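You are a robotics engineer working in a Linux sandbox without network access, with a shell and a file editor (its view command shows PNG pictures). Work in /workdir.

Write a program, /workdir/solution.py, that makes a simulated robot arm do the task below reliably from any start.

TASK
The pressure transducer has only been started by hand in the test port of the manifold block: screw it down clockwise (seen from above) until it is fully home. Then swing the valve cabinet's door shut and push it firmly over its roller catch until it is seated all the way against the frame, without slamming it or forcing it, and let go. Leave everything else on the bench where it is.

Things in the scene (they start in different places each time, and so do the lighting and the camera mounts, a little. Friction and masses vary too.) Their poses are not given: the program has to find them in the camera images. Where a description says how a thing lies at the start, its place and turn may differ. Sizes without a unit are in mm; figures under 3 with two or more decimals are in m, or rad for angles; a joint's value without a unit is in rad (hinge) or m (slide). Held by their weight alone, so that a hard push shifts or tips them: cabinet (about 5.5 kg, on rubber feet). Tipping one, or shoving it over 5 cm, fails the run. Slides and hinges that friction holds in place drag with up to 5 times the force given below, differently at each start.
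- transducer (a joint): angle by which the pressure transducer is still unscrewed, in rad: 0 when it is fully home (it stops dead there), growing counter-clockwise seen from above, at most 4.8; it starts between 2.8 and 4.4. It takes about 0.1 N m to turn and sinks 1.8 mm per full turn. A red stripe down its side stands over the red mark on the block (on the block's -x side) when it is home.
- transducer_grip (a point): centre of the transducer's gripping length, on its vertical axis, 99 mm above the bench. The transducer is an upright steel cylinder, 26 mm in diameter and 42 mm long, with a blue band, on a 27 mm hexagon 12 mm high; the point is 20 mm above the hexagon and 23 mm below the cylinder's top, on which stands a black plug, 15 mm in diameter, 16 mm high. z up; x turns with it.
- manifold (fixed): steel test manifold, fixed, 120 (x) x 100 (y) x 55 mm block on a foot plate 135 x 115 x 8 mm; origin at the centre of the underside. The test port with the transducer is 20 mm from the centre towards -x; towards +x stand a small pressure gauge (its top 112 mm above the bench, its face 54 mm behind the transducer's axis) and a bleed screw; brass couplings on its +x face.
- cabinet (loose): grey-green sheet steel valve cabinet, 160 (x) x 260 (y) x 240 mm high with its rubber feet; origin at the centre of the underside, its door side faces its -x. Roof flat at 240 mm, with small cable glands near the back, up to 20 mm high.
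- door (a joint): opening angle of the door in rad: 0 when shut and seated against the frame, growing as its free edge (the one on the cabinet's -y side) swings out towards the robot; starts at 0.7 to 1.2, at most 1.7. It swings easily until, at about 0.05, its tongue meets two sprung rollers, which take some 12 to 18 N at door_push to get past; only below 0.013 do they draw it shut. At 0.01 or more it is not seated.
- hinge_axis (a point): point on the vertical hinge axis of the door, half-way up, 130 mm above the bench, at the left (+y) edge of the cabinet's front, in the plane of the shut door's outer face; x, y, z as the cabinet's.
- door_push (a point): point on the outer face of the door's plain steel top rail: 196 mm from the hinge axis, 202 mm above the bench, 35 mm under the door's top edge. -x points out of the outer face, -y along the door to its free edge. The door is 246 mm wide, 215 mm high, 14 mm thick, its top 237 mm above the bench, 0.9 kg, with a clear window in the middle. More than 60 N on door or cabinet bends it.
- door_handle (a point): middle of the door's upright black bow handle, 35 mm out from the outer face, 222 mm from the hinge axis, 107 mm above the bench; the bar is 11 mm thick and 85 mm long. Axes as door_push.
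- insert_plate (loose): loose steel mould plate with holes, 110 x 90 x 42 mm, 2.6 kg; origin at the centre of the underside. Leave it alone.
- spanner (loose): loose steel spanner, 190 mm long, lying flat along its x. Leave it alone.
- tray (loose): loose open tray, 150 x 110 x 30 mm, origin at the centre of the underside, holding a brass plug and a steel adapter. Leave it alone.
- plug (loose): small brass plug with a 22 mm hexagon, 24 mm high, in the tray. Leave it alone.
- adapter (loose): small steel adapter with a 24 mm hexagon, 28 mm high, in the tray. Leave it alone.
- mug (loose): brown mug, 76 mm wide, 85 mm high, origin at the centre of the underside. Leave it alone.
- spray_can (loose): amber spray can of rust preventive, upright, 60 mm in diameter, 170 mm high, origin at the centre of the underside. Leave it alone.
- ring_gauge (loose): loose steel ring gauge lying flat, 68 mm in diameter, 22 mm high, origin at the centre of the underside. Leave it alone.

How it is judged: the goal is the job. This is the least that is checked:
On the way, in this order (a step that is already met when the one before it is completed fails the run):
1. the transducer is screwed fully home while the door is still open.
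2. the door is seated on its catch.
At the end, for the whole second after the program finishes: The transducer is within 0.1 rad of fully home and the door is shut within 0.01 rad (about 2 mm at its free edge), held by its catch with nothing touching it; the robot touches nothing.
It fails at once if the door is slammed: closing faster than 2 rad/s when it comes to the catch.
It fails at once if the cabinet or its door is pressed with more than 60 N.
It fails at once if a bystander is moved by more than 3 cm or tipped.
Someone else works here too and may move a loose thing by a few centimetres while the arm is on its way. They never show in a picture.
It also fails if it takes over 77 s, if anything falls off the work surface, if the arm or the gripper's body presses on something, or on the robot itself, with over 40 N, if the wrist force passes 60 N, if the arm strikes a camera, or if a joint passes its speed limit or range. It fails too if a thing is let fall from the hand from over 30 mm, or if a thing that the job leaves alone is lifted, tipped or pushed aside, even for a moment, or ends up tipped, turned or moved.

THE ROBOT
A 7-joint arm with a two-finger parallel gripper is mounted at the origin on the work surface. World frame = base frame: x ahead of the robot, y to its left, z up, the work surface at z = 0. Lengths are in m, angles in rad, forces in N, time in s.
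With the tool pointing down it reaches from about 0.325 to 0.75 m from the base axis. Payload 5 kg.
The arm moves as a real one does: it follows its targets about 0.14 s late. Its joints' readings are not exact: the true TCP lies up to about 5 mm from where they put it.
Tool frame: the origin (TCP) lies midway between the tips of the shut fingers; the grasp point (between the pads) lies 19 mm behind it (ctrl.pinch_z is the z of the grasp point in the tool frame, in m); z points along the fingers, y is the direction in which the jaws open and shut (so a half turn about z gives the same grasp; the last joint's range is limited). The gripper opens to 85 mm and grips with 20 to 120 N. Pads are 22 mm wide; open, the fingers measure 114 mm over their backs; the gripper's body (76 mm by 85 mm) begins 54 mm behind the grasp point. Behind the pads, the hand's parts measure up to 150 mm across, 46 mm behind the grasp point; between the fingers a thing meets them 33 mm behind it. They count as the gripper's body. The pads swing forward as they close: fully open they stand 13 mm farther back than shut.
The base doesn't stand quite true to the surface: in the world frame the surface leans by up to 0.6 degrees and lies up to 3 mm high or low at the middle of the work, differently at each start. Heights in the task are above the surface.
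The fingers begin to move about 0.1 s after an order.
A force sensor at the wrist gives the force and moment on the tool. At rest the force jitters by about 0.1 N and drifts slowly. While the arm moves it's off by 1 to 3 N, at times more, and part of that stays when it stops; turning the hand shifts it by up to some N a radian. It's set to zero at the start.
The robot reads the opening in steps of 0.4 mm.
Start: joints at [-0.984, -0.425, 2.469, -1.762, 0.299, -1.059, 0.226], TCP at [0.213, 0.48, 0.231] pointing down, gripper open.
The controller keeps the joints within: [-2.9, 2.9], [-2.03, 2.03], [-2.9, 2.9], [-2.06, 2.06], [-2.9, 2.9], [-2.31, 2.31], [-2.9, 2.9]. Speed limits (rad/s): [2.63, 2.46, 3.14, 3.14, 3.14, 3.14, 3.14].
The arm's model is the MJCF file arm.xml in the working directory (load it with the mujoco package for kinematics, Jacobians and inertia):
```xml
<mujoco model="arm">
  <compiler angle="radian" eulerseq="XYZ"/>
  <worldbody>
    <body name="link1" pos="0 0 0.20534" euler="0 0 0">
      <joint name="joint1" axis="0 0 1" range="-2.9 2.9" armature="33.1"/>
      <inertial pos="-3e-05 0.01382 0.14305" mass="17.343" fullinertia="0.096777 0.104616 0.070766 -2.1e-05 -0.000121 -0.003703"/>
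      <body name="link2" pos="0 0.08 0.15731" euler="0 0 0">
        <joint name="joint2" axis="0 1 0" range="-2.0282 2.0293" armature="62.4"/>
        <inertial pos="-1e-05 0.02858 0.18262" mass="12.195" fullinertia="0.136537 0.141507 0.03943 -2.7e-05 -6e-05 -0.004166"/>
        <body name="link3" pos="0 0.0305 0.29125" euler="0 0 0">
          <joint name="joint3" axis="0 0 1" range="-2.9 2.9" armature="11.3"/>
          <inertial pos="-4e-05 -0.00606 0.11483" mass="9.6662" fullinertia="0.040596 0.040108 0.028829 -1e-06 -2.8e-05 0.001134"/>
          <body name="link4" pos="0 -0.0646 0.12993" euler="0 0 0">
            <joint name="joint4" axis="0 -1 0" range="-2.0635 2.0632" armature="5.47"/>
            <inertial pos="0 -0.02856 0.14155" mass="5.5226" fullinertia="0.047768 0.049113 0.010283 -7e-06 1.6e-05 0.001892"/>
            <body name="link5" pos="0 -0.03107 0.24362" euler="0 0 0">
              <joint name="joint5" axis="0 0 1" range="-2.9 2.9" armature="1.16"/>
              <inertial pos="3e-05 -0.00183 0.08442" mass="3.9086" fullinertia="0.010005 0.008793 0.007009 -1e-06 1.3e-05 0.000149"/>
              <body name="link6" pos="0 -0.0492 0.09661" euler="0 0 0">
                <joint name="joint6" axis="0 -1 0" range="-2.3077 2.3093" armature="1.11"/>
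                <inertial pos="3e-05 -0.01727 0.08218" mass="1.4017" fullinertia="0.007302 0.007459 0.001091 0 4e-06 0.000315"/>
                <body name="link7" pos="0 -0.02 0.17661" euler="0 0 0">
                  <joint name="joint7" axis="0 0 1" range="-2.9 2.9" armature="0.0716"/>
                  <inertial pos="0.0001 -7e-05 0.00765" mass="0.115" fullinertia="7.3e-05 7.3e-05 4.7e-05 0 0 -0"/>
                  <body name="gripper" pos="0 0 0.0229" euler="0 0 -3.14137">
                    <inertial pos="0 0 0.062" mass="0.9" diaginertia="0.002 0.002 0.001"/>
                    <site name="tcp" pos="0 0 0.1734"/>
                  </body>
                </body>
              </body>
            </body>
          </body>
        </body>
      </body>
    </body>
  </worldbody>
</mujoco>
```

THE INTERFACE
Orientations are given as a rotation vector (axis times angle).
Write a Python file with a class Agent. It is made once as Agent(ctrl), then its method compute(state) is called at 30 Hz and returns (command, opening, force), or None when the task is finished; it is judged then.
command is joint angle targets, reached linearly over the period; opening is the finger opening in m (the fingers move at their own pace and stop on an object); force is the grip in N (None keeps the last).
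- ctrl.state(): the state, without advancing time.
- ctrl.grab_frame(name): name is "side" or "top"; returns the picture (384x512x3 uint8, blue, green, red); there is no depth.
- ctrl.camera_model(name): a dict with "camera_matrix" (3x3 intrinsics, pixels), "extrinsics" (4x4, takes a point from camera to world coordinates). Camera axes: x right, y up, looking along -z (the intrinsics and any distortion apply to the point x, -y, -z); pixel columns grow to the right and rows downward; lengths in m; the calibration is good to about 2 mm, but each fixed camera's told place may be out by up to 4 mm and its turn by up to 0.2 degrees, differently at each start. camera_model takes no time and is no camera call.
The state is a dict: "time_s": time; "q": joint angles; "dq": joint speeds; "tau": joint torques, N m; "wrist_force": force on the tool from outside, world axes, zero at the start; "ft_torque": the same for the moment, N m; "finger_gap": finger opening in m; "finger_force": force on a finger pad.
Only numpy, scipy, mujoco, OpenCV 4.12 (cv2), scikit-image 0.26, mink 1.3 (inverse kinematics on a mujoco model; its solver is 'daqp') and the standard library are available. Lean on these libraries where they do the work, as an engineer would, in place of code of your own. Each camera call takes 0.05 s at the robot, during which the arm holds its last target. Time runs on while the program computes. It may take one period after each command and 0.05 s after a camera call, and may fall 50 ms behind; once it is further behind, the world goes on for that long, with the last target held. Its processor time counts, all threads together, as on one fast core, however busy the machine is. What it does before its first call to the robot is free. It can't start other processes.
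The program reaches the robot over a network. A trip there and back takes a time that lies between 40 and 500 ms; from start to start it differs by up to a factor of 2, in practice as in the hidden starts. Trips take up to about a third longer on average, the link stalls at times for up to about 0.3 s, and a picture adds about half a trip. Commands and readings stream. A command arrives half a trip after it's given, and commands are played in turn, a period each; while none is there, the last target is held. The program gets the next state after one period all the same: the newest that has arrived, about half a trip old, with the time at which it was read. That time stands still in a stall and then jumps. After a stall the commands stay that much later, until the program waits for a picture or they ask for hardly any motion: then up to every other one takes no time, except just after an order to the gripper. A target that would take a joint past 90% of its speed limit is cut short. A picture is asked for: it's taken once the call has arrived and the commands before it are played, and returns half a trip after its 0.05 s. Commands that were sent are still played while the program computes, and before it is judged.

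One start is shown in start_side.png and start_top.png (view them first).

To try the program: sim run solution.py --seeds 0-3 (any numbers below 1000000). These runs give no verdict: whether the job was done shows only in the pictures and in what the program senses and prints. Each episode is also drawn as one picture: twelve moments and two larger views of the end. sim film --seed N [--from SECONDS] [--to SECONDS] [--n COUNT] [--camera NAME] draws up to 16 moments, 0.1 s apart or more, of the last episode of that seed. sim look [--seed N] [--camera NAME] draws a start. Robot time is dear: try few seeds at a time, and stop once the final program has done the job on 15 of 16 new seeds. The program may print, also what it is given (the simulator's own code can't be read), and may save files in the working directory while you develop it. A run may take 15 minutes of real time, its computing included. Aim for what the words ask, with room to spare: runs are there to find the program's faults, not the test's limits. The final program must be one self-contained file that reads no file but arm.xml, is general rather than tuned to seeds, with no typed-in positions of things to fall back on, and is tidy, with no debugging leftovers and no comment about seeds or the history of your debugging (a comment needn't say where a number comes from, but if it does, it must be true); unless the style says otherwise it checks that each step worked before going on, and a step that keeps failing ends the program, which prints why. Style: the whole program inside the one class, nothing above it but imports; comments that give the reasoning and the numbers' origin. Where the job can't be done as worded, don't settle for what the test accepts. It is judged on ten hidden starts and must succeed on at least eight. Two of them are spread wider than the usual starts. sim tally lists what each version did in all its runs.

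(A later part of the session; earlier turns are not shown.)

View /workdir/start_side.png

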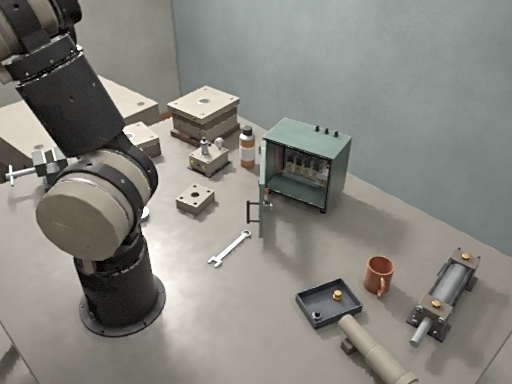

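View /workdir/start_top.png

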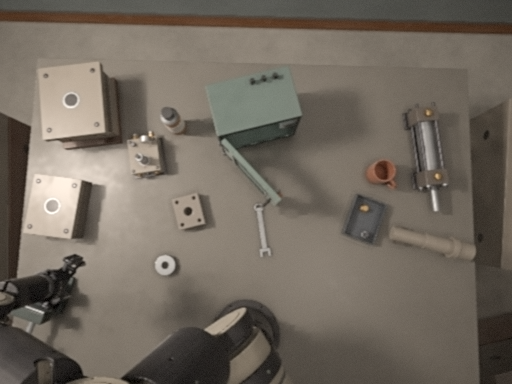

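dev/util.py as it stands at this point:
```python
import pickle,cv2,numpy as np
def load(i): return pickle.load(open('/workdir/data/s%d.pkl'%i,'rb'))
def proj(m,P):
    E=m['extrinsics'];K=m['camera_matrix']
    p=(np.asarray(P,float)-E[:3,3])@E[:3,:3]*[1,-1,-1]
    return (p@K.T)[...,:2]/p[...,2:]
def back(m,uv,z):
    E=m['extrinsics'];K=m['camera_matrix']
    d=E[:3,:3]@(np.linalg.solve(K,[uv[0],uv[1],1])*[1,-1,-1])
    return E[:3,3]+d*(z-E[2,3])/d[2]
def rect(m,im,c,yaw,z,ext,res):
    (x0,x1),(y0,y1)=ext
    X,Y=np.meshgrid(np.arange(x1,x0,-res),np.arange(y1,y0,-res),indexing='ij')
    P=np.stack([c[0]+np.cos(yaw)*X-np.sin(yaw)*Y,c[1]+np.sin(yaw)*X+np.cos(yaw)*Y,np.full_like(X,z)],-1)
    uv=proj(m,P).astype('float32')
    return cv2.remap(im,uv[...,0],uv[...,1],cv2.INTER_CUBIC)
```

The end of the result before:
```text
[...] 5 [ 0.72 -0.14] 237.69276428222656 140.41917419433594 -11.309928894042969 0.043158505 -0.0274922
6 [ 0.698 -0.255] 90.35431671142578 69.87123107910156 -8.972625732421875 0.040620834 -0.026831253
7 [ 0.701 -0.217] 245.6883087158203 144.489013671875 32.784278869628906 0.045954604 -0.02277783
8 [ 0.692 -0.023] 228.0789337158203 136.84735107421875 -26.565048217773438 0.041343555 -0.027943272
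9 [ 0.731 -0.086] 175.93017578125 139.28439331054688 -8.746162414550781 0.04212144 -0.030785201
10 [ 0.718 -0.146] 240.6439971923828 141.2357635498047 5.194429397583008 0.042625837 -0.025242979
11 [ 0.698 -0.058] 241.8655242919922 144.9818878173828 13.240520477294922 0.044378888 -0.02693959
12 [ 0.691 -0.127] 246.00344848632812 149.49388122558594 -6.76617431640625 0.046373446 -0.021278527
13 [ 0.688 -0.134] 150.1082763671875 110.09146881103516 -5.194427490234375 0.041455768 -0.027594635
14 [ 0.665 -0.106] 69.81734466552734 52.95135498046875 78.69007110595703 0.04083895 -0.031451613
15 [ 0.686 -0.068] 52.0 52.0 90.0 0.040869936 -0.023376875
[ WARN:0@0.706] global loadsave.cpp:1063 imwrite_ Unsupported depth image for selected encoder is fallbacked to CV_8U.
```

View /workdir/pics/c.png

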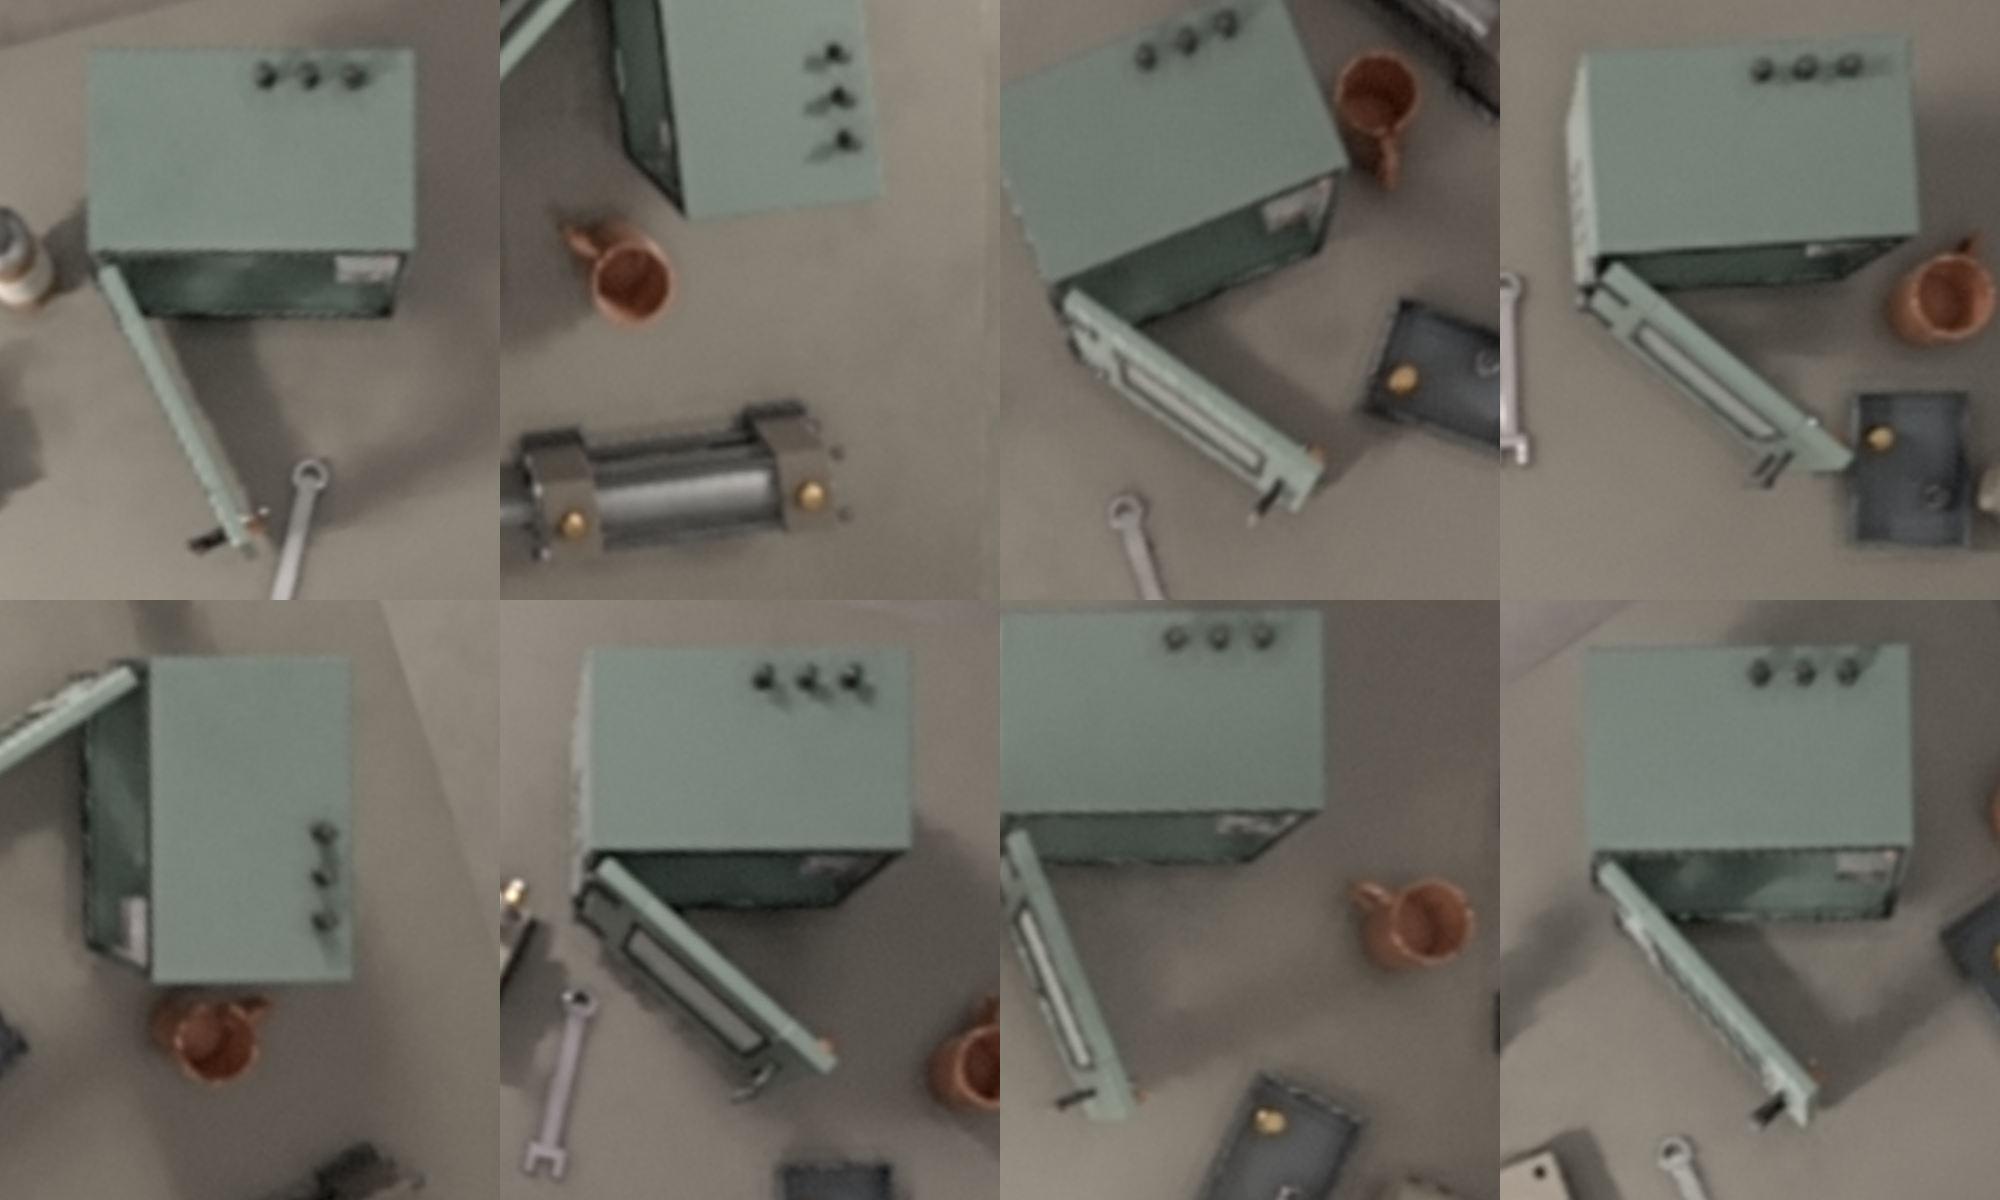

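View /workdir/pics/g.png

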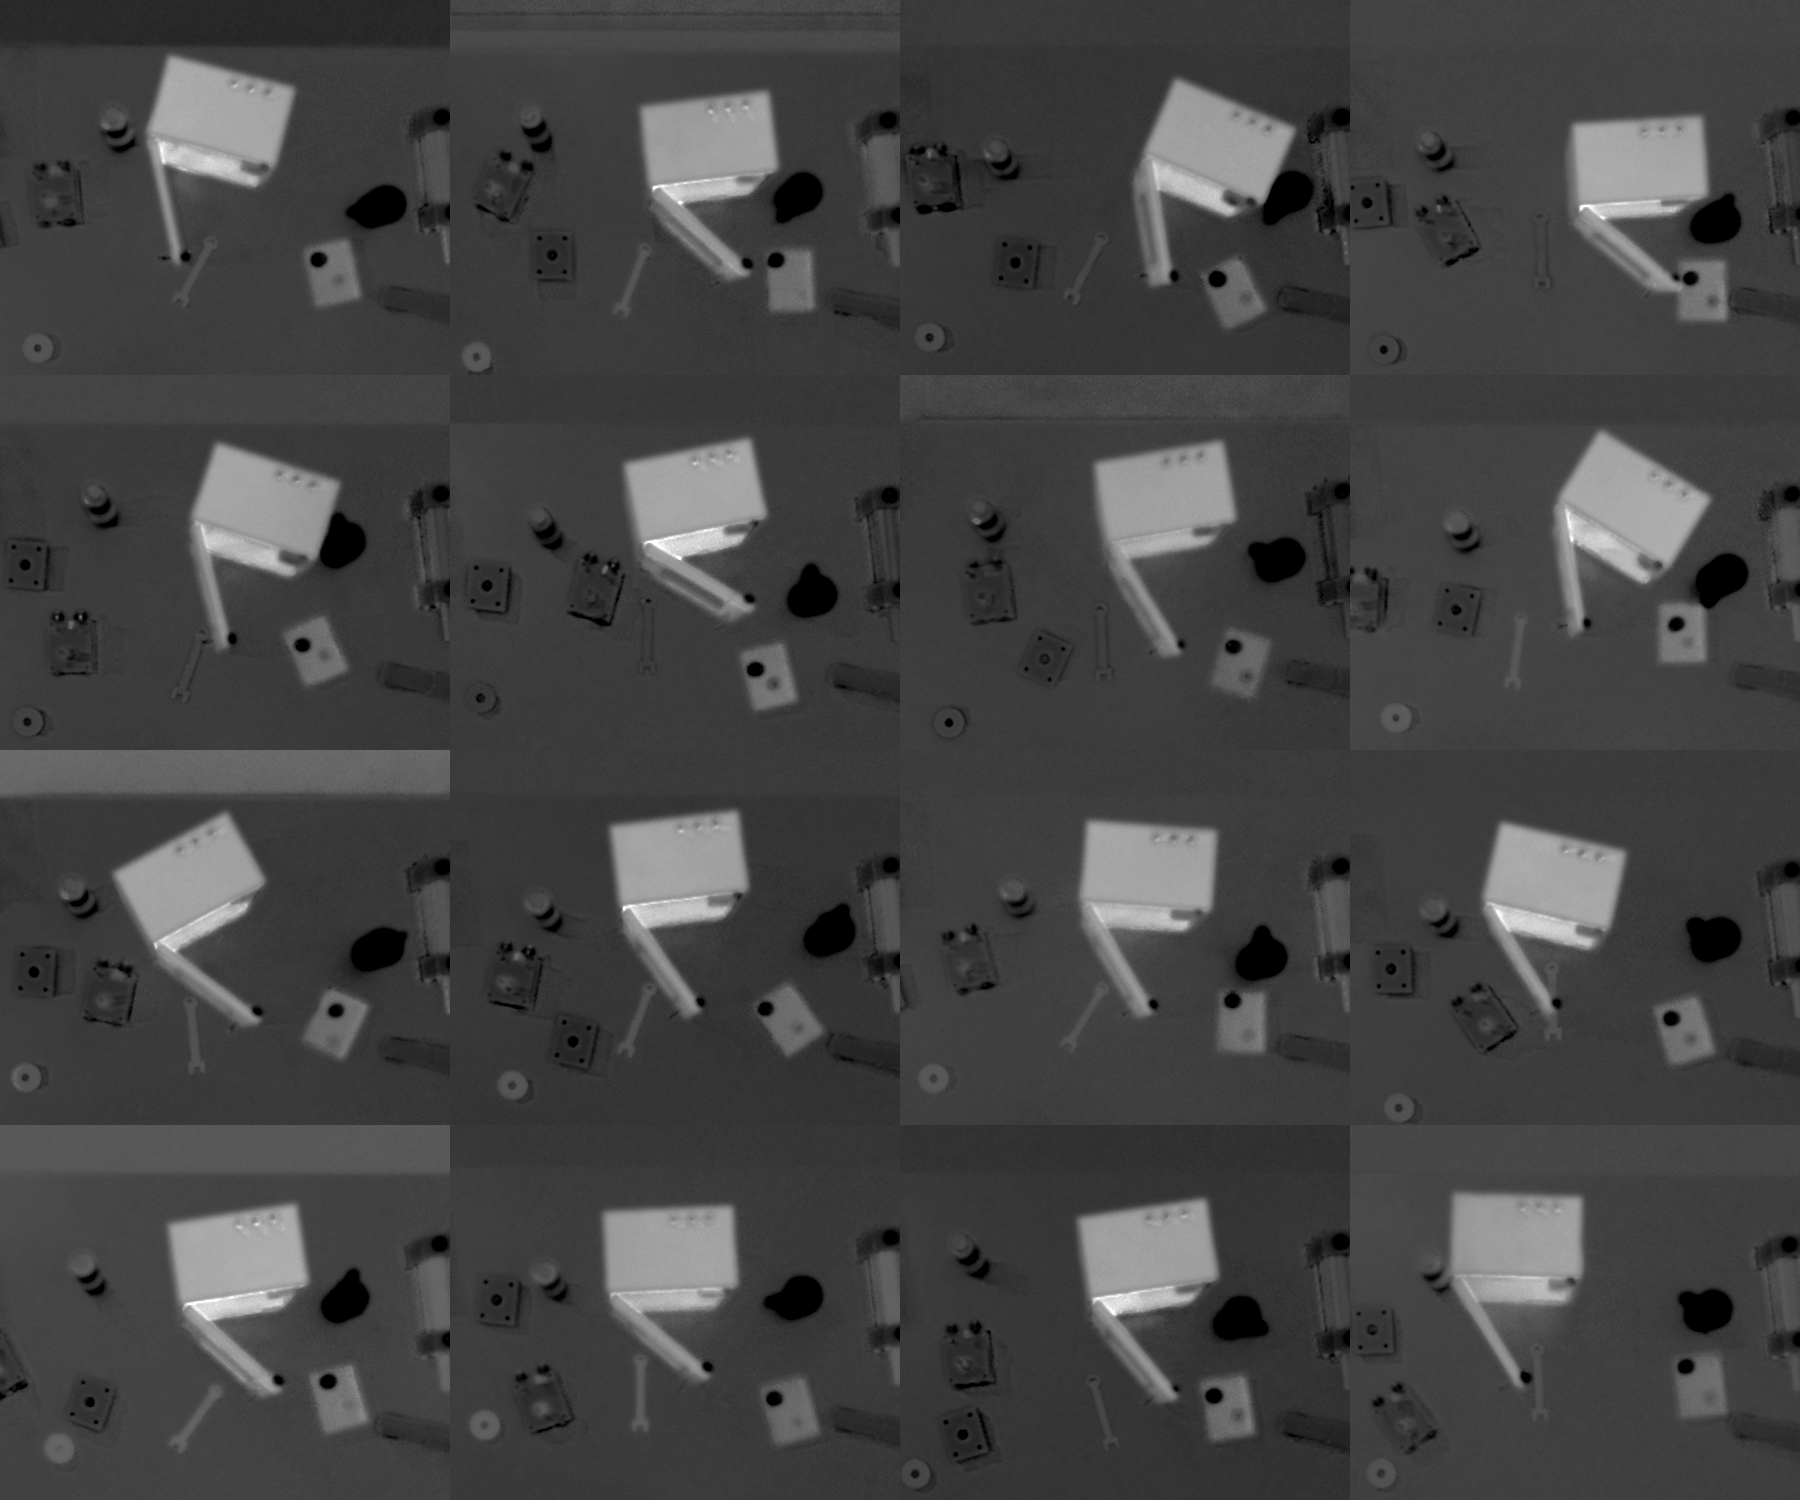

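```bash
cd /workdir; cat > dev/v.py <<'E'
from util import *
import time
from scipy.optimize import minimize
from scipy.ndimage import map_coordinates
def place(pose,pts):
    c,s=np.cos(pose[2]),np.sin(pose[2])
    return np.asarray(pts,float)@np.array([[c,s,0],[-s,c,0],[0,0,1]])+[pose[0],pose[1],0]
def samp(m,f,P):
    uv=proj(m,P); return map_coordinates(f,[uv[...,1],uv[...,0]],order=1)
def feats(im):
    B=lambda a,s:cv2.GaussianBlur(a,(0,0),s)
    b,g,r=cv2.split(im+5); l=np.log(b+g+r); w=np.log(r/b); gr=B(np.log(g/r),.7)
    spot=np.clip((cv2.morphologyEx(l,cv2.MORPH_BLACKHAT,np.ones((7,7))))/.6,0,1)
    spot=np.clip((B(l,2.)-B(l,.6))/.25,-.3,1)
    warm=B(w,1.2)-B(w,6)
    green=np.clip((gr-np.median(gr)-.03)/.07,0,1)
    lit=green*np.clip((l-np.median(l[green>.9])+.35)/.2,0,1)
    return dict(spot=spot,steel=np.clip(-warm/.08,-1,1),brass=np.clip(warm/.15,-1,1),green=green,lit=lit)
def search(m,model,res,dyaw):
    pad=int(.22/res)
    xs=np.arange(.05,1.15,res);ys=np.arange(-.85,.85,res)
    X,Y=np.meshgrid(xs,ys,indexing='ij')
    maps=[]
    for f,w,pts in model:
        uv=proj(m,np.dstack([X,Y,np.full_like(X,pts[0][2])])).astype('f')
        maps.append(cv2.remap(f,uv,None,cv2.INTER_LINEAR)*np.float32(w/len(pts)))
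    nx,ny=len(xs)-2*pad,len(ys)-2*pad
    out=[]
    for yaw in np.arange(-np.pi,np.pi,dyaw):
        acc=np.zeros((nx,ny),'f')
        for M,(f,w,pts) in zip(maps,model):
            for i,j in np.rint(place((0,0,yaw),pts)[:,:2]/res).astype(int)+pad: acc+=M[i:i+nx,j:j+ny]
        i,j=np.unravel_index(acc.argmax(),acc.shape); out.append((acc[i,j],xs[i+pad],ys[j+pad],yaw))
    out=np.array(sorted(out,reverse=True))
    far=[o for o in out if np.hypot(*(o[1:3]-out[0,1:3]))>.03 or abs(np.angle(np.exp(1j*(o[3]-out[0,3]))))>.5]
    return out[0,1:],out[0,0],far[0][0]
def polish(fn,p,step):
    r=minimize(lambda x:-fn(x),p,method='Nelder-Mead',options=dict(initial_simplex=np.vstack([p,p+np.diag(step)]),xatol=2e-4,fatol=1e-3))
    return r.x,-r.fun
def mani(m,F):
    model=[(F['spot'],2,[(-.051,.041,.063),(-.051,-.041,.063)]),(F['spot'],1,[(.051,.041,.063),(.051,-.041,.063)]),(F['spot'],1,[(-.02,0,.135)]),
      (F['steel'],1.5,[(-.02,0,.10)]),(F['brass'],2,[(.075,.027,.04),(.075,-.027,.04)])]
    p,s,s2=search(m,model,.003,.06)
    p,s3=polish(lambda p:sum(w*samp(m,f,place(p,pts)).mean() for f,w,pts in model),p,[.002,.002,.03])
    return p,(s,s2,s3,[samp(m,f,place(p,pts)).round(2) for f,w,pts in model])
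def ring(d,n=6):
    t=np.linspace(-.85,.85,n);a,b=.08,.13
    return np.array([(a+d,b*u,.24) for u in t]+[(-a-d,b*u,.24) for u in t]+[(a*u,b+d,.24) for u in t]+[(a*u,-b-d,.24) for u in t])
def cab(m,F,im):
    model=[(F['lit'],1,ring(-.007)),(F['lit'],-1,ring(.007)),(F['spot'],.3,[(.057,y,.25) for y in(-.01,-.045,-.08)])]
    p0,s,s2=search(m,model,.005,.05)
    b,g,r=cv2.split(im+5); ch=[np.log(b+g+r),3*np.log(g/r)]
    P=np.array([ring(-.002,30),ring(.002,30)])
    def fn(p):
        Q=place(p,P); return np.sqrt(np.hypot(*[np.diff(samp(m,c,Q),axis=0) for c in ch])).mean()
    p,s3=polish(fn,p0,[.003,.003,.02])
    return p,(s,s2,s3,(p-p0).round(4))
if __name__=='__main__':
  A=[];C=[];R=[]
  for i in range(16):
    d=load(i); im=np.mean(d['top'],0).astype('float32'); m=d['top_m']
    t=time.time();F=feats(im); p,s=mani(m,F); t1=time.time(); c,sc=cab(m,F,im)
    print(i,p.round(3),np.round(s[:3],2),s[3]); print('    ',c.round(3),np.round(sc[:3],2),sc[3],round(t1-t,2),round(time.time()-t1,2))
    A.append([rect(m,im,p,p[2],z,((-.1,.1),(-.1,.1)),.0005) for z in(.04,.063,.10,.137)])
    C.append(rect(m,im,c,c[2],.24,((-.36,.12),(-.2,.2)),.0008)); R.append((p,c))
  pickle.dump(R,open('/tmp/R.pkl','wb'))
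  cv2.imwrite('pics/a.png',np.hstack(np.mean(A,0)*1.4).clip(0,255).astype('uint8'))
  C[-1]=np.mean(C,0)
  cv2.imwrite('pics/c.png',np.vstack([np.hstack(C[i*4:i*4+4]) for i in range(1,4)]).clip(0,255).astype('uint8'))
E
python dev/v.py
```

View /workdir/pics/a.png

View /workdir/pics/c.png

```text
0 [0.6   0.293 0.077] [5.54 4.32 5.77] [array([0.81, 0.57], dtype=float32), array([0.57, 0.82], dtype=float32), array([1.], dtype=float32), array([0.81], dtype=float32), array([0.83, 0.65], dtype=float32)]
     [ 0.729 -0.092 -0.252] [1.13 0.96 0.44] [-0.0008  0.0034  0.0399] 0.1 0.07
1 [ 0.619  0.295 -0.448] [4.87 4.44 5.16] [array([0.6 , 0.12], dtype=float32), array([0.64, 0.21], dtype=float32), array([0.95], dtype=float32), array([0.81], dtype=float32), array([1.  , 0.84], dtype=float32)]
     [ 0.674 -0.167  0.122] [1.12 0.96 0.45] [-0.0009 -0.0018  0.0638] 0.09 0.07
2 [ 0.585 -0.443 -1.164] [5.32 4.96 5.38] [array([ 0.94, -0.02], dtype=float32), array([ 0.47, -0.21], dtype=float32), array([0.84], dtype=float32), array([1.], dtype=float32), array([0.99, 1.  ], dtype=float32)]
     [ 0.67  -0.288 -0.398] [1.13 0.92 0.46] [ 0.     -0.0034  0.044 ] 0.09 0.07
3 [0.513 0.189 0.492] [4.99 4.95 5.47] [array([0.59, 0.78], dtype=float32), array([0.72, 0.54], dtype=float32), array([1.], dtype=float32), array([0.73], dtype=float32), array([0.83, 0.54], dtype=float32)]
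     [ 0.63  -0.23   0.066] [1.08 0.92 0.47] [-0.0003 -0.      0.0573] 0.09 0.07
4 [ 0.639 -0.332 -0.92 ] [5.33 4.94 5.7 ] [array([ 0.93, -0.03], dtype=float32), array([0.16, 0.55], dtype=float32), array([0.94], dtype=float32), array([1.], dtype=float32), array([1., 1.], dtype=float32)]
     [ 0.7   -0.18  -0.307] [1.12 0.96 0.48] [ 0.0002 -0.0004  0.0344] 0.09 0.07
5 [ 0.553  0.076 -0.268] [5.77 5.   6.03] [array([1.  , 0.79], dtype=float32), array([0.71, 0.67], dtype=float32), array([0.99], dtype=float32), array([0.83], dtype=float32), array([0.82, 0.5 ], dtype=float32)]
     [ 0.72  -0.141  0.202] [1.03 0.88 0.46] [ 0.0005 -0.0005  0.0438] 0.09 0.07
6 [0.54  0.213 0.104] [4.28 3.89 4.95] [array([0.89, 0.66], dtype=float32), array([0.78, 0.31], dtype=float32), array([1.], dtype=float32), array([0.59], dtype=float32), array([0.55, 0.42], dtype=float32)]
     [ 0.718 -0.18   0.171] [0.98 0.88 0.41] [ 0.0028 -0.005   0.0628] 0.08 0.07
7 [ 0.532  0.404 -0.075] [5.3  4.19 5.66] [array([0.74, 0.41], dtype=float32), array([0.82, 0.99], dtype=float32), array([0.94], dtype=float32), array([0.64], dtype=float32), array([0.93, 0.78], dtype=float32)]
     [ 0.704 -0.217 -0.549] [1.12 0.94 0.44] [-0.0012 -0.0019  0.0424] 0.09 0.06
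8 [ 0.48   0.159 -0.195] [5.72 4.6  5.85] [array([0.87, 0.56], dtype=float32), array([0.84, 1.  ], dtype=float32), array([0.99], dtype=float32), array([0.92], dtype=float32), array([0.7 , 0.42], dtype=float32)]
     [ 0.696 -0.029  0.495] [1.15 0.97 0.49] [0.0009 0.0013 0.0371] 0.07 0.06
9 [ 0.522  0.269 -0.199] [5.41 4.08 5.57] [array([0.89, 0.26], dtype=float32), array([0.77, 0.46], dtype=float32), array([1.], dtype=float32), array([0.85], dtype=float32), array([0.83, 0.69], dtype=float32)]
     [ 0.734 -0.105  0.125] [1.13 0.96 0.47] [-0.0006  0.0001  0.0167] 0.09 0.06
10 [0.556 0.259 0.239] [4.54 4.17 5.41] [array([0.66, 0.41], dtype=float32), array([0.73, 0.5 ], dtype=float32), array([0.76], dtype=float32), array([0.92], dtype=float32), array([0.85, 0.75], dtype=float32)]
     [ 0.72  -0.146 -0.07 ] [1.05 0.97 0.45] [ 0.     -0.0008  0.0212] 0.08 0.07
11 [0.419 0.105 1.132] [4.77 4.59 4.9 ] [array([1.  , 0.85], dtype=float32), array([-0.04,  0.05], dtype=float32), array([0.93], dtype=float32), array([0.8], dtype=float32), array([-0.06,  0.98], dtype=float32)]
     [ 0.699 -0.057 -0.226] [1.14 0.98 0.45] [-0.0009  0.003   0.0154] 0.08 0.07
12 [0.491 0.427 0.475] [5.07 4.49 5.76] [array([0.88, 0.53], dtype=float32), array([0.55, 0.61], dtype=float32), array([1.], dtype=float32), array([0.9], dtype=float32), array([0.78, 0.65], dtype=float32)]
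     [ 0.693 -0.127  0.157] [1.18 0.96 0.45] [-0.002  -0.002   0.0484] 0.08 0.07
13 [0.402 0.202 0.344] [4.55 4.43 5.26] [array([0.62, 0.3 ], dtype=float32), array([0.65, 0.61], dtype=float32), array([1.], dtype=float32), array([0.7], dtype=float32), array([0.87, 0.79], dtype=float32)]
     [ 0.702 -0.088  0.05 ] [1.15 0.99 0.45] [ 0.002   0.002  -0.0087] 0.08 0.07
14 [0.511 0.26  0.108] [5.16 4.68 5.68] [array([0.81, 0.59], dtype=float32), array([0.7 , 0.14], dtype=float32), array([0.97], dtype=float32), array([0.83], dtype=float32), array([0.84, 0.82], dtype=float32)]
     [ 0.704 -0.146  0.147] [1.14 0.95 0.48] [-0.0011 -0.0014  0.039 ] 0.08 0.06
15 [0.367 0.29  0.647] [4.81 4.27 5.05] [array([0.58, 0.56], dtype=float32), array([0.68, 0.68], dtype=float32), array([0.87], dtype=float32), array([0.6], dtype=float32), array([0.78, 0.69], dtype=float32)]
     [ 0.73   0.018 -0.028] [1.07 0.93 0.43] [-0.0001  0.0029  0.0141] 0.08 0.06
```

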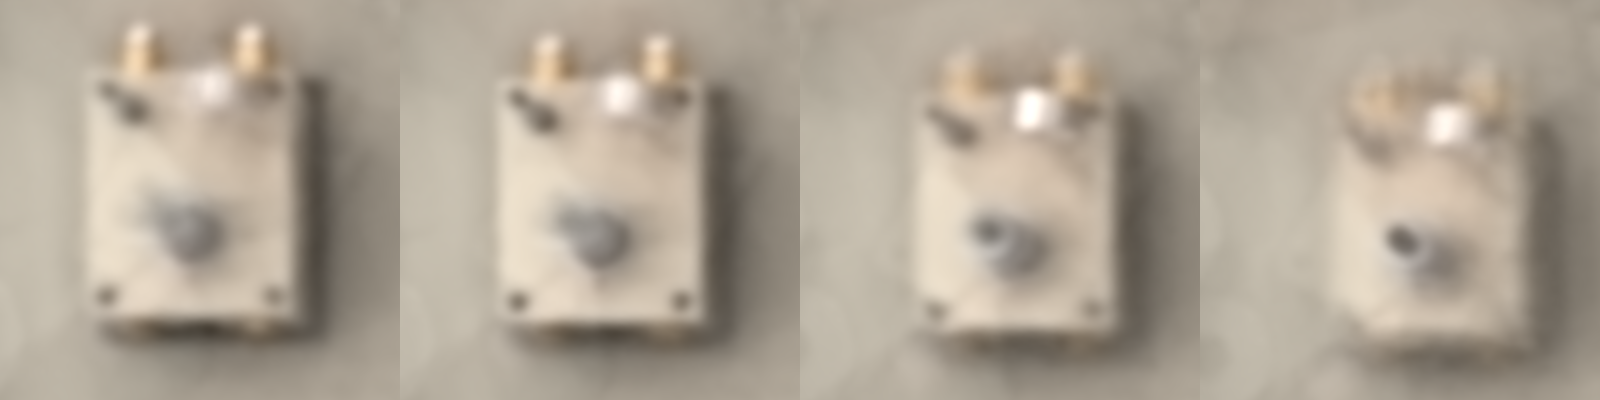

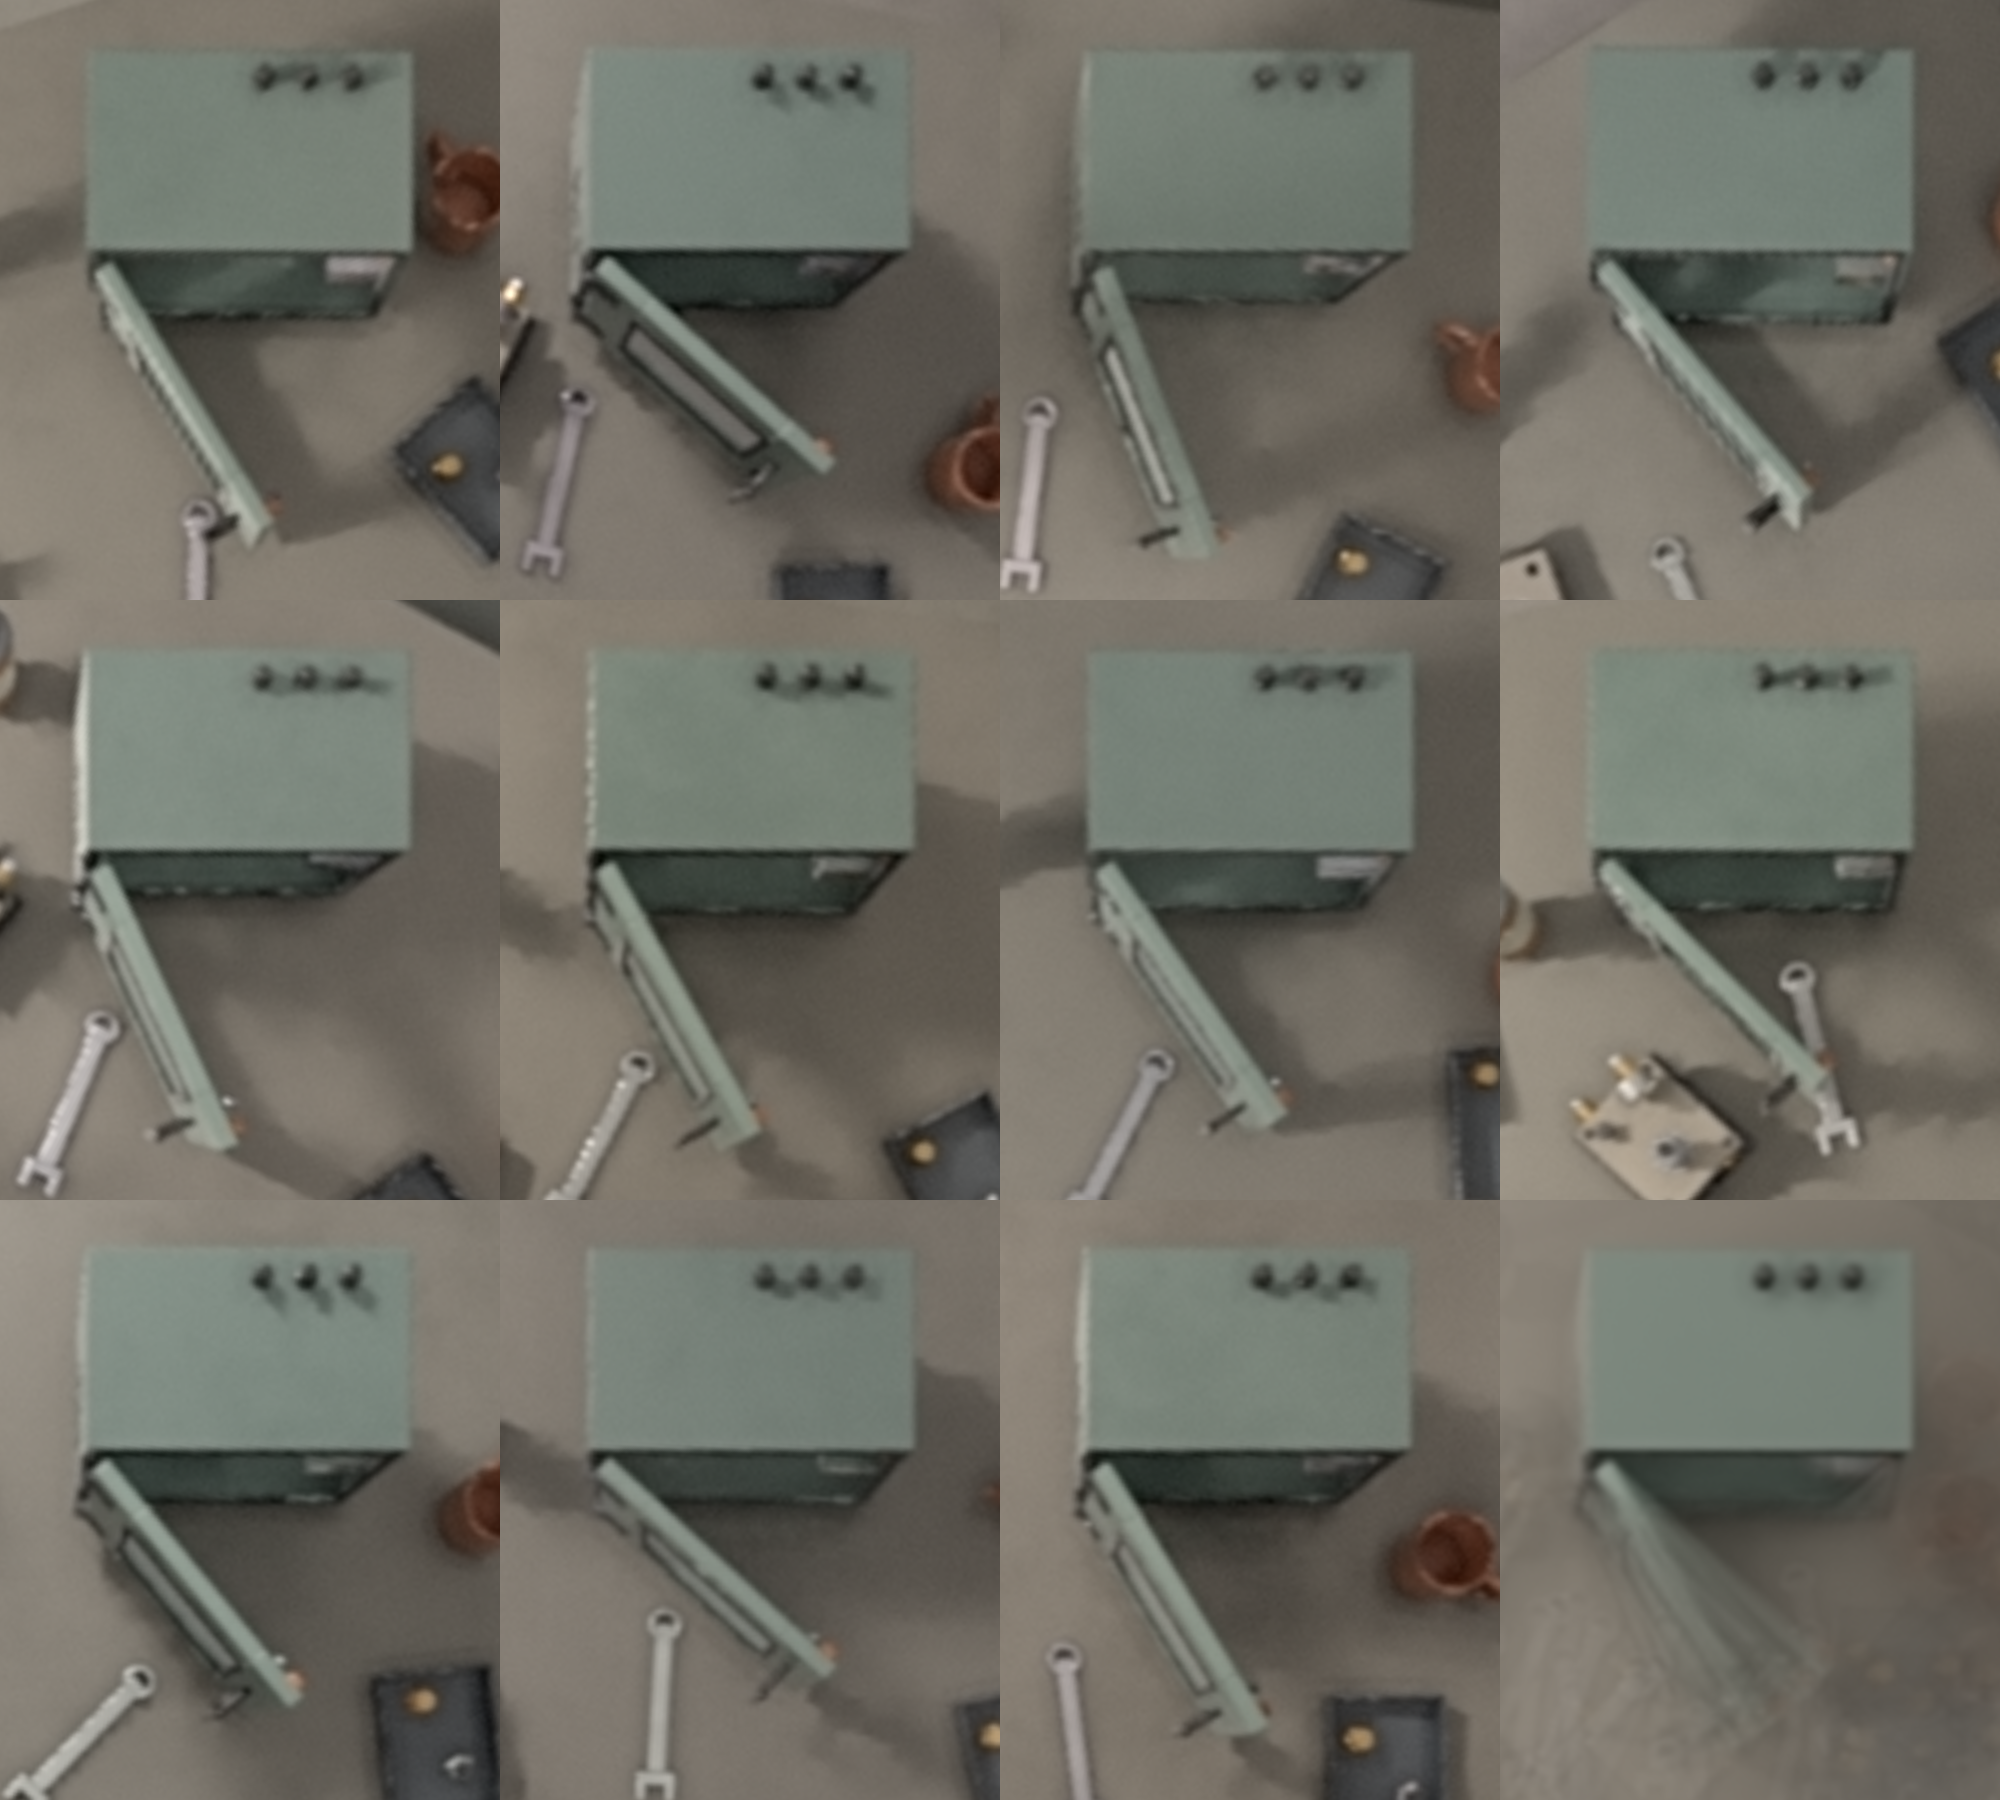

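```bash
cd /workdir; python - <<'E'
import re
s=open('dev/v.py').read()
s=s.replace("    return dict(spot=spot,","""    L=B(l,.7); grad=np.hypot(*np.gradient(L))
    plain=np.exp(-((B(w,1)-np.median(w))/.12)**2)*np.clip((L-B(l,14)+.1)/.2,0,1)
    return dict(plain=plain,edge=np.clip(grad/.08,0,1),spot=spot,""")
s=s.replace("(F['steel'],1.5,[(-.02,0,.10)]),","""(F['steel'],1.,[(-.02,0,.10)]),(F['spot'],.5,[(.04,.028,.072)]),(F['steel'],.5,[(.042,-.013,.108)]),
      (F['plain'],4,[(x,y,.063) for x,y in [(-.05,-.02),(-.05,0),(-.05,.02),(.015,0),(.015,.02),(.015,-.02)]+[(x,y) for x in(-.03,-.01,.01,.025) for y in(-.04,.04)]]),
      (F['edge'],2,[(x,y,.063) for x in np.linspace(-.05,.05,6) for y in(-.05,.05)]+[(-.06,y,.063) for y in np.linspace(-.04,.04,5)]),""")
s=s.replace("[samp(m,f,place(p,pts)).round(2) for f,w,pts in model]","np.round([samp(m,f,place(p,pts)).mean() for f,w,pts in model],2)")
s=s.replace("print('    ',c.round","0 and print('    ',c.round")
open('dev/v.py','w').write(s)
E
python dev/v.py
python - <<'E'
import mink,inspect
print([n for n in dir(mink) if n[0].isupper()])
print(inspect.getsource(mink.AxisAlignTask)[:3500]); print(inspect.signature(mink.solve_ik)); print(inspect.signature(mink.ConfigurationLimit))
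E
```

View /workdir/pics/a.png

```text
0 [0.6   0.293 0.077] [11.49  8.78 11.78] [0.69 0.69 1.   0.81 0.98 0.99 0.95 0.83 0.74]
1 [ 0.617  0.294 -0.47 ] [10.67  9.06 11.03] [0.31 0.21 0.98 0.84 0.91 0.85 0.94 0.89 1.  ]
2 [0.636 0.339 0.096] [11.21  9.24 11.66] [0.4  0.81 1.   0.83 0.96 1.   0.95 0.94 0.79]
3 [0.513 0.189 0.491] [10.92  9.8  11.48] [0.72 0.6  1.   0.71 0.99 1.   0.89 0.92 0.68]
4 [ 0.421  0.252 -0.005] [10.67  8.39 11.16] [0.41 0.36 0.97 0.82 0.97 1.   0.9  0.88 0.92]
5 [ 0.552  0.075 -0.288] [11.9  10.03 12.08] [0.78 0.48 0.99 0.88 1.   1.   0.91 0.93 0.84]
6 [0.54  0.213 0.103] [10.38  8.64 11.04] [0.78 0.54 1.   0.59 1.   0.77 0.95 0.85 0.48]
7 [ 0.531  0.403 -0.068] [10.89  8.37 11.4 ] [0.55 0.92 0.95 0.64 0.77 0.89 0.9  0.82 0.86]
8 [ 0.48   0.159 -0.197] [11.63  9.21 11.82] [0.72 0.91 0.99 0.92 0.99 1.   0.9  0.91 0.56]
9 [ 0.522  0.269 -0.207] [11.46  8.68 11.51] [0.52 0.5  1.   0.86 0.91 1.   0.94 0.85 0.86]
10 [0.556 0.259 0.238] [10.31  8.82 11.36] [0.52 0.61 0.76 0.92 0.9  1.   0.95 0.84 0.81]
11 [0.426 0.102 0.6  ] [10.32  9.3  10.87] [0.39 0.66 1.   0.69 0.71 0.87 0.86 0.95 0.81]
12 [0.491 0.426 0.473] [10.77  8.7  11.45] [0.71 0.56 1.   0.9  0.87 0.73 0.86 0.95 0.72]
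13 [0.402 0.201 0.329] [ 9.7   8.45 10.5 ] [0.43 0.55 1.   0.72 0.61 0.82 0.77 0.91 0.87]
14 [0.509 0.259 0.118] [10.77  9.59 11.31] [0.45 0.51 0.99 0.87 0.55 1.   0.91 0.86 0.94]
15 [0.367 0.289 0.623] [10.27  8.38 10.55] [0.46 0.6  0.94 0.65 0.85 0.67 0.82 0.91 0.79]
['AxisAlignTask', 'CollisionAvoidanceLimit', 'ComTask', 'Configuration', 'ConfigurationLimit', 'Constraint', 'DampingTask', 'DofFreezingTask', 'EqualityConstraintTask', 'FRAME_TO_ENUM', 'FRAME_TO_JAC_FUNC', 'FRAME_TO_POS_ATTR', 'FRAME_TO_XMAT_ATTR', 'FrameTask', 'FreeJointVelocityLimit', 'IntegrationTimestepNotSet', 'InvalidConstraint', 'InvalidDamping', 'InvalidFrame', 'InvalidGain', 'InvalidKeyframe', 'InvalidMocapBody', 'InvalidTarget', 'KineticEnergyRegularizationTask', 'Limit', 'LimitDefinitionError', 'LookAtTask', 'MatrixLieGroup', 'MinkError', 'NoSolutionFound', 'NotWithinConfigurationLimits', 'Objective', 'PostureTask', 'RelativeFrameTask', 'SE3', 'SO3', 'SUPPORTED_FRAMES', 'TargetNotSet', 'Task', 'TaskDefinitionError', 'UnsupportedFrame', 'VelocityLimit']
class AxisAlignTask(Task):
    r"""Align a frame's axis with a target direction in the world.

    This is the sibling of :class:`LookAtTask`: look-at points a frame's axis at a
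    *point*, while axis-align points it along a *direction* (a surface normal,
    gravity, a machine axis), i.e. a target at infinity. As with look-at, only the
    pointing of the axis is constrained, not the roll about it: the task error and
    Jacobian both have rank two, leaving rotation about the axis free for other
    tasks to use.

    A frame :math:`B` is given a fixed unit *axis* :math:`a` expressed in its own
    coordinates. Denoting the frame rotation in the world by :math:`R` and the
    target direction by the unit vector :math:`t`, the target expressed in the
    frame is :math:`d = R^T t`, and the task error is the misalignment of the axis
    with that direction:

    .. math::

        e(q) = a - R^T t.

    Differentiating with respect to the configuration, using the angular block
    :math:`J_\omega` of the body Jacobian :math:`{}_B J_{WB} = [J_v; J_\omega]`
    returned by :meth:`Configuration.get_frame_jacobian` (expressed in the local
    frame), gives the task Jacobian

    .. math::

        J(q) = -[R^T t]_\times J_\omega,

    where :math:`[\cdot]_\times` is the skew-symmetric matrix. Because the target
    is a direction rather than a point, only rotation of the frame changes the
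    error, so unlike look-at there is no translation term. The skew matrix of a
    non-zero vector has rank two, which is what makes the task rank two.

    The task is degenerate when the axis is anti-aligned with the target
    (:math:`R^T t = -a`); there the Levenberg-Marquardt ``lm_damping`` keeps the
    step bounded.

    Attributes:
        frame_name: Name or id of the frame to control, typically a body, geom or site.
        frame_type: The frame type: ``body``, ``geom`` or ``site``.
        axis: Unit axis in the frame's local coordinates.
        target_dir: Target direction to align with, in the world frame.

    Example:

    .. code-block:: python

        # Keep a tool's local +z axis aligned with the world up direction.
        axis_align_task = AxisAlignTask(
            frame_name="tool",
            frame_type="site",
            axis=(0.0, 0.0, 1.0),
            cost=1.0,
        )
        axis_align_task.set_target(np.array([0.0, 0.0, 1.0]))
    """

    k: int = 3
    target_dir: np.ndarray | None

    def __init__(
        self,
        frame_name: str | int,
        frame_type: str,
        axis: npt.ArrayLike = (0.0, 0.0, 1.0),
        cost: npt.ArrayLike = 1.0,
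        gain: float = 1.0,
        lm_damping: float = 0.0,
    ):
        """Constructor.

        Args:
            frame_name: Name or id of the frame to control.
            frame_type: The frame type: ``body``, ``geom`` or ``site``.
            axis: Axis in the frame's local coordinates. Need not be normalized; it
                is normalized internally. Defaults to the local ``+z`` axis.
            cost: Cost of the axis-align task. A scalar or a vector of shape (1,).
            gain: Task gain in [0, 1] for additional low-pass filtering.
            lm_damping: Levenberg-Marquardt damping for ill-conditioned targets.
        """
        super().__init__(cost=np.zeros((self.k,)), gain=gain, lm_damping=lm_damping)
        self.frame_name = frame_name
        self.frame_type = frame_type
        self.target_dir = None

        self.set_axis(axis)
        self.set_c
(configuration: mink.configuration.Configuration, tasks: Sequence[mink.tasks.task.BaseTask], dt: float, solver: str, damping: float = 1e-12, safety_break: bool = False, limits: Optional[Sequence[mink.limits.limit.Limit]] = None, constraints: Optional[Sequence[mink.tasks.task.Task]] = None, **kwargs) -> numpy.ndarray
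(model: mujoco._structs.MjModel, gain: float = 0.95, min_distance_from_limits: float = 0.0)
```

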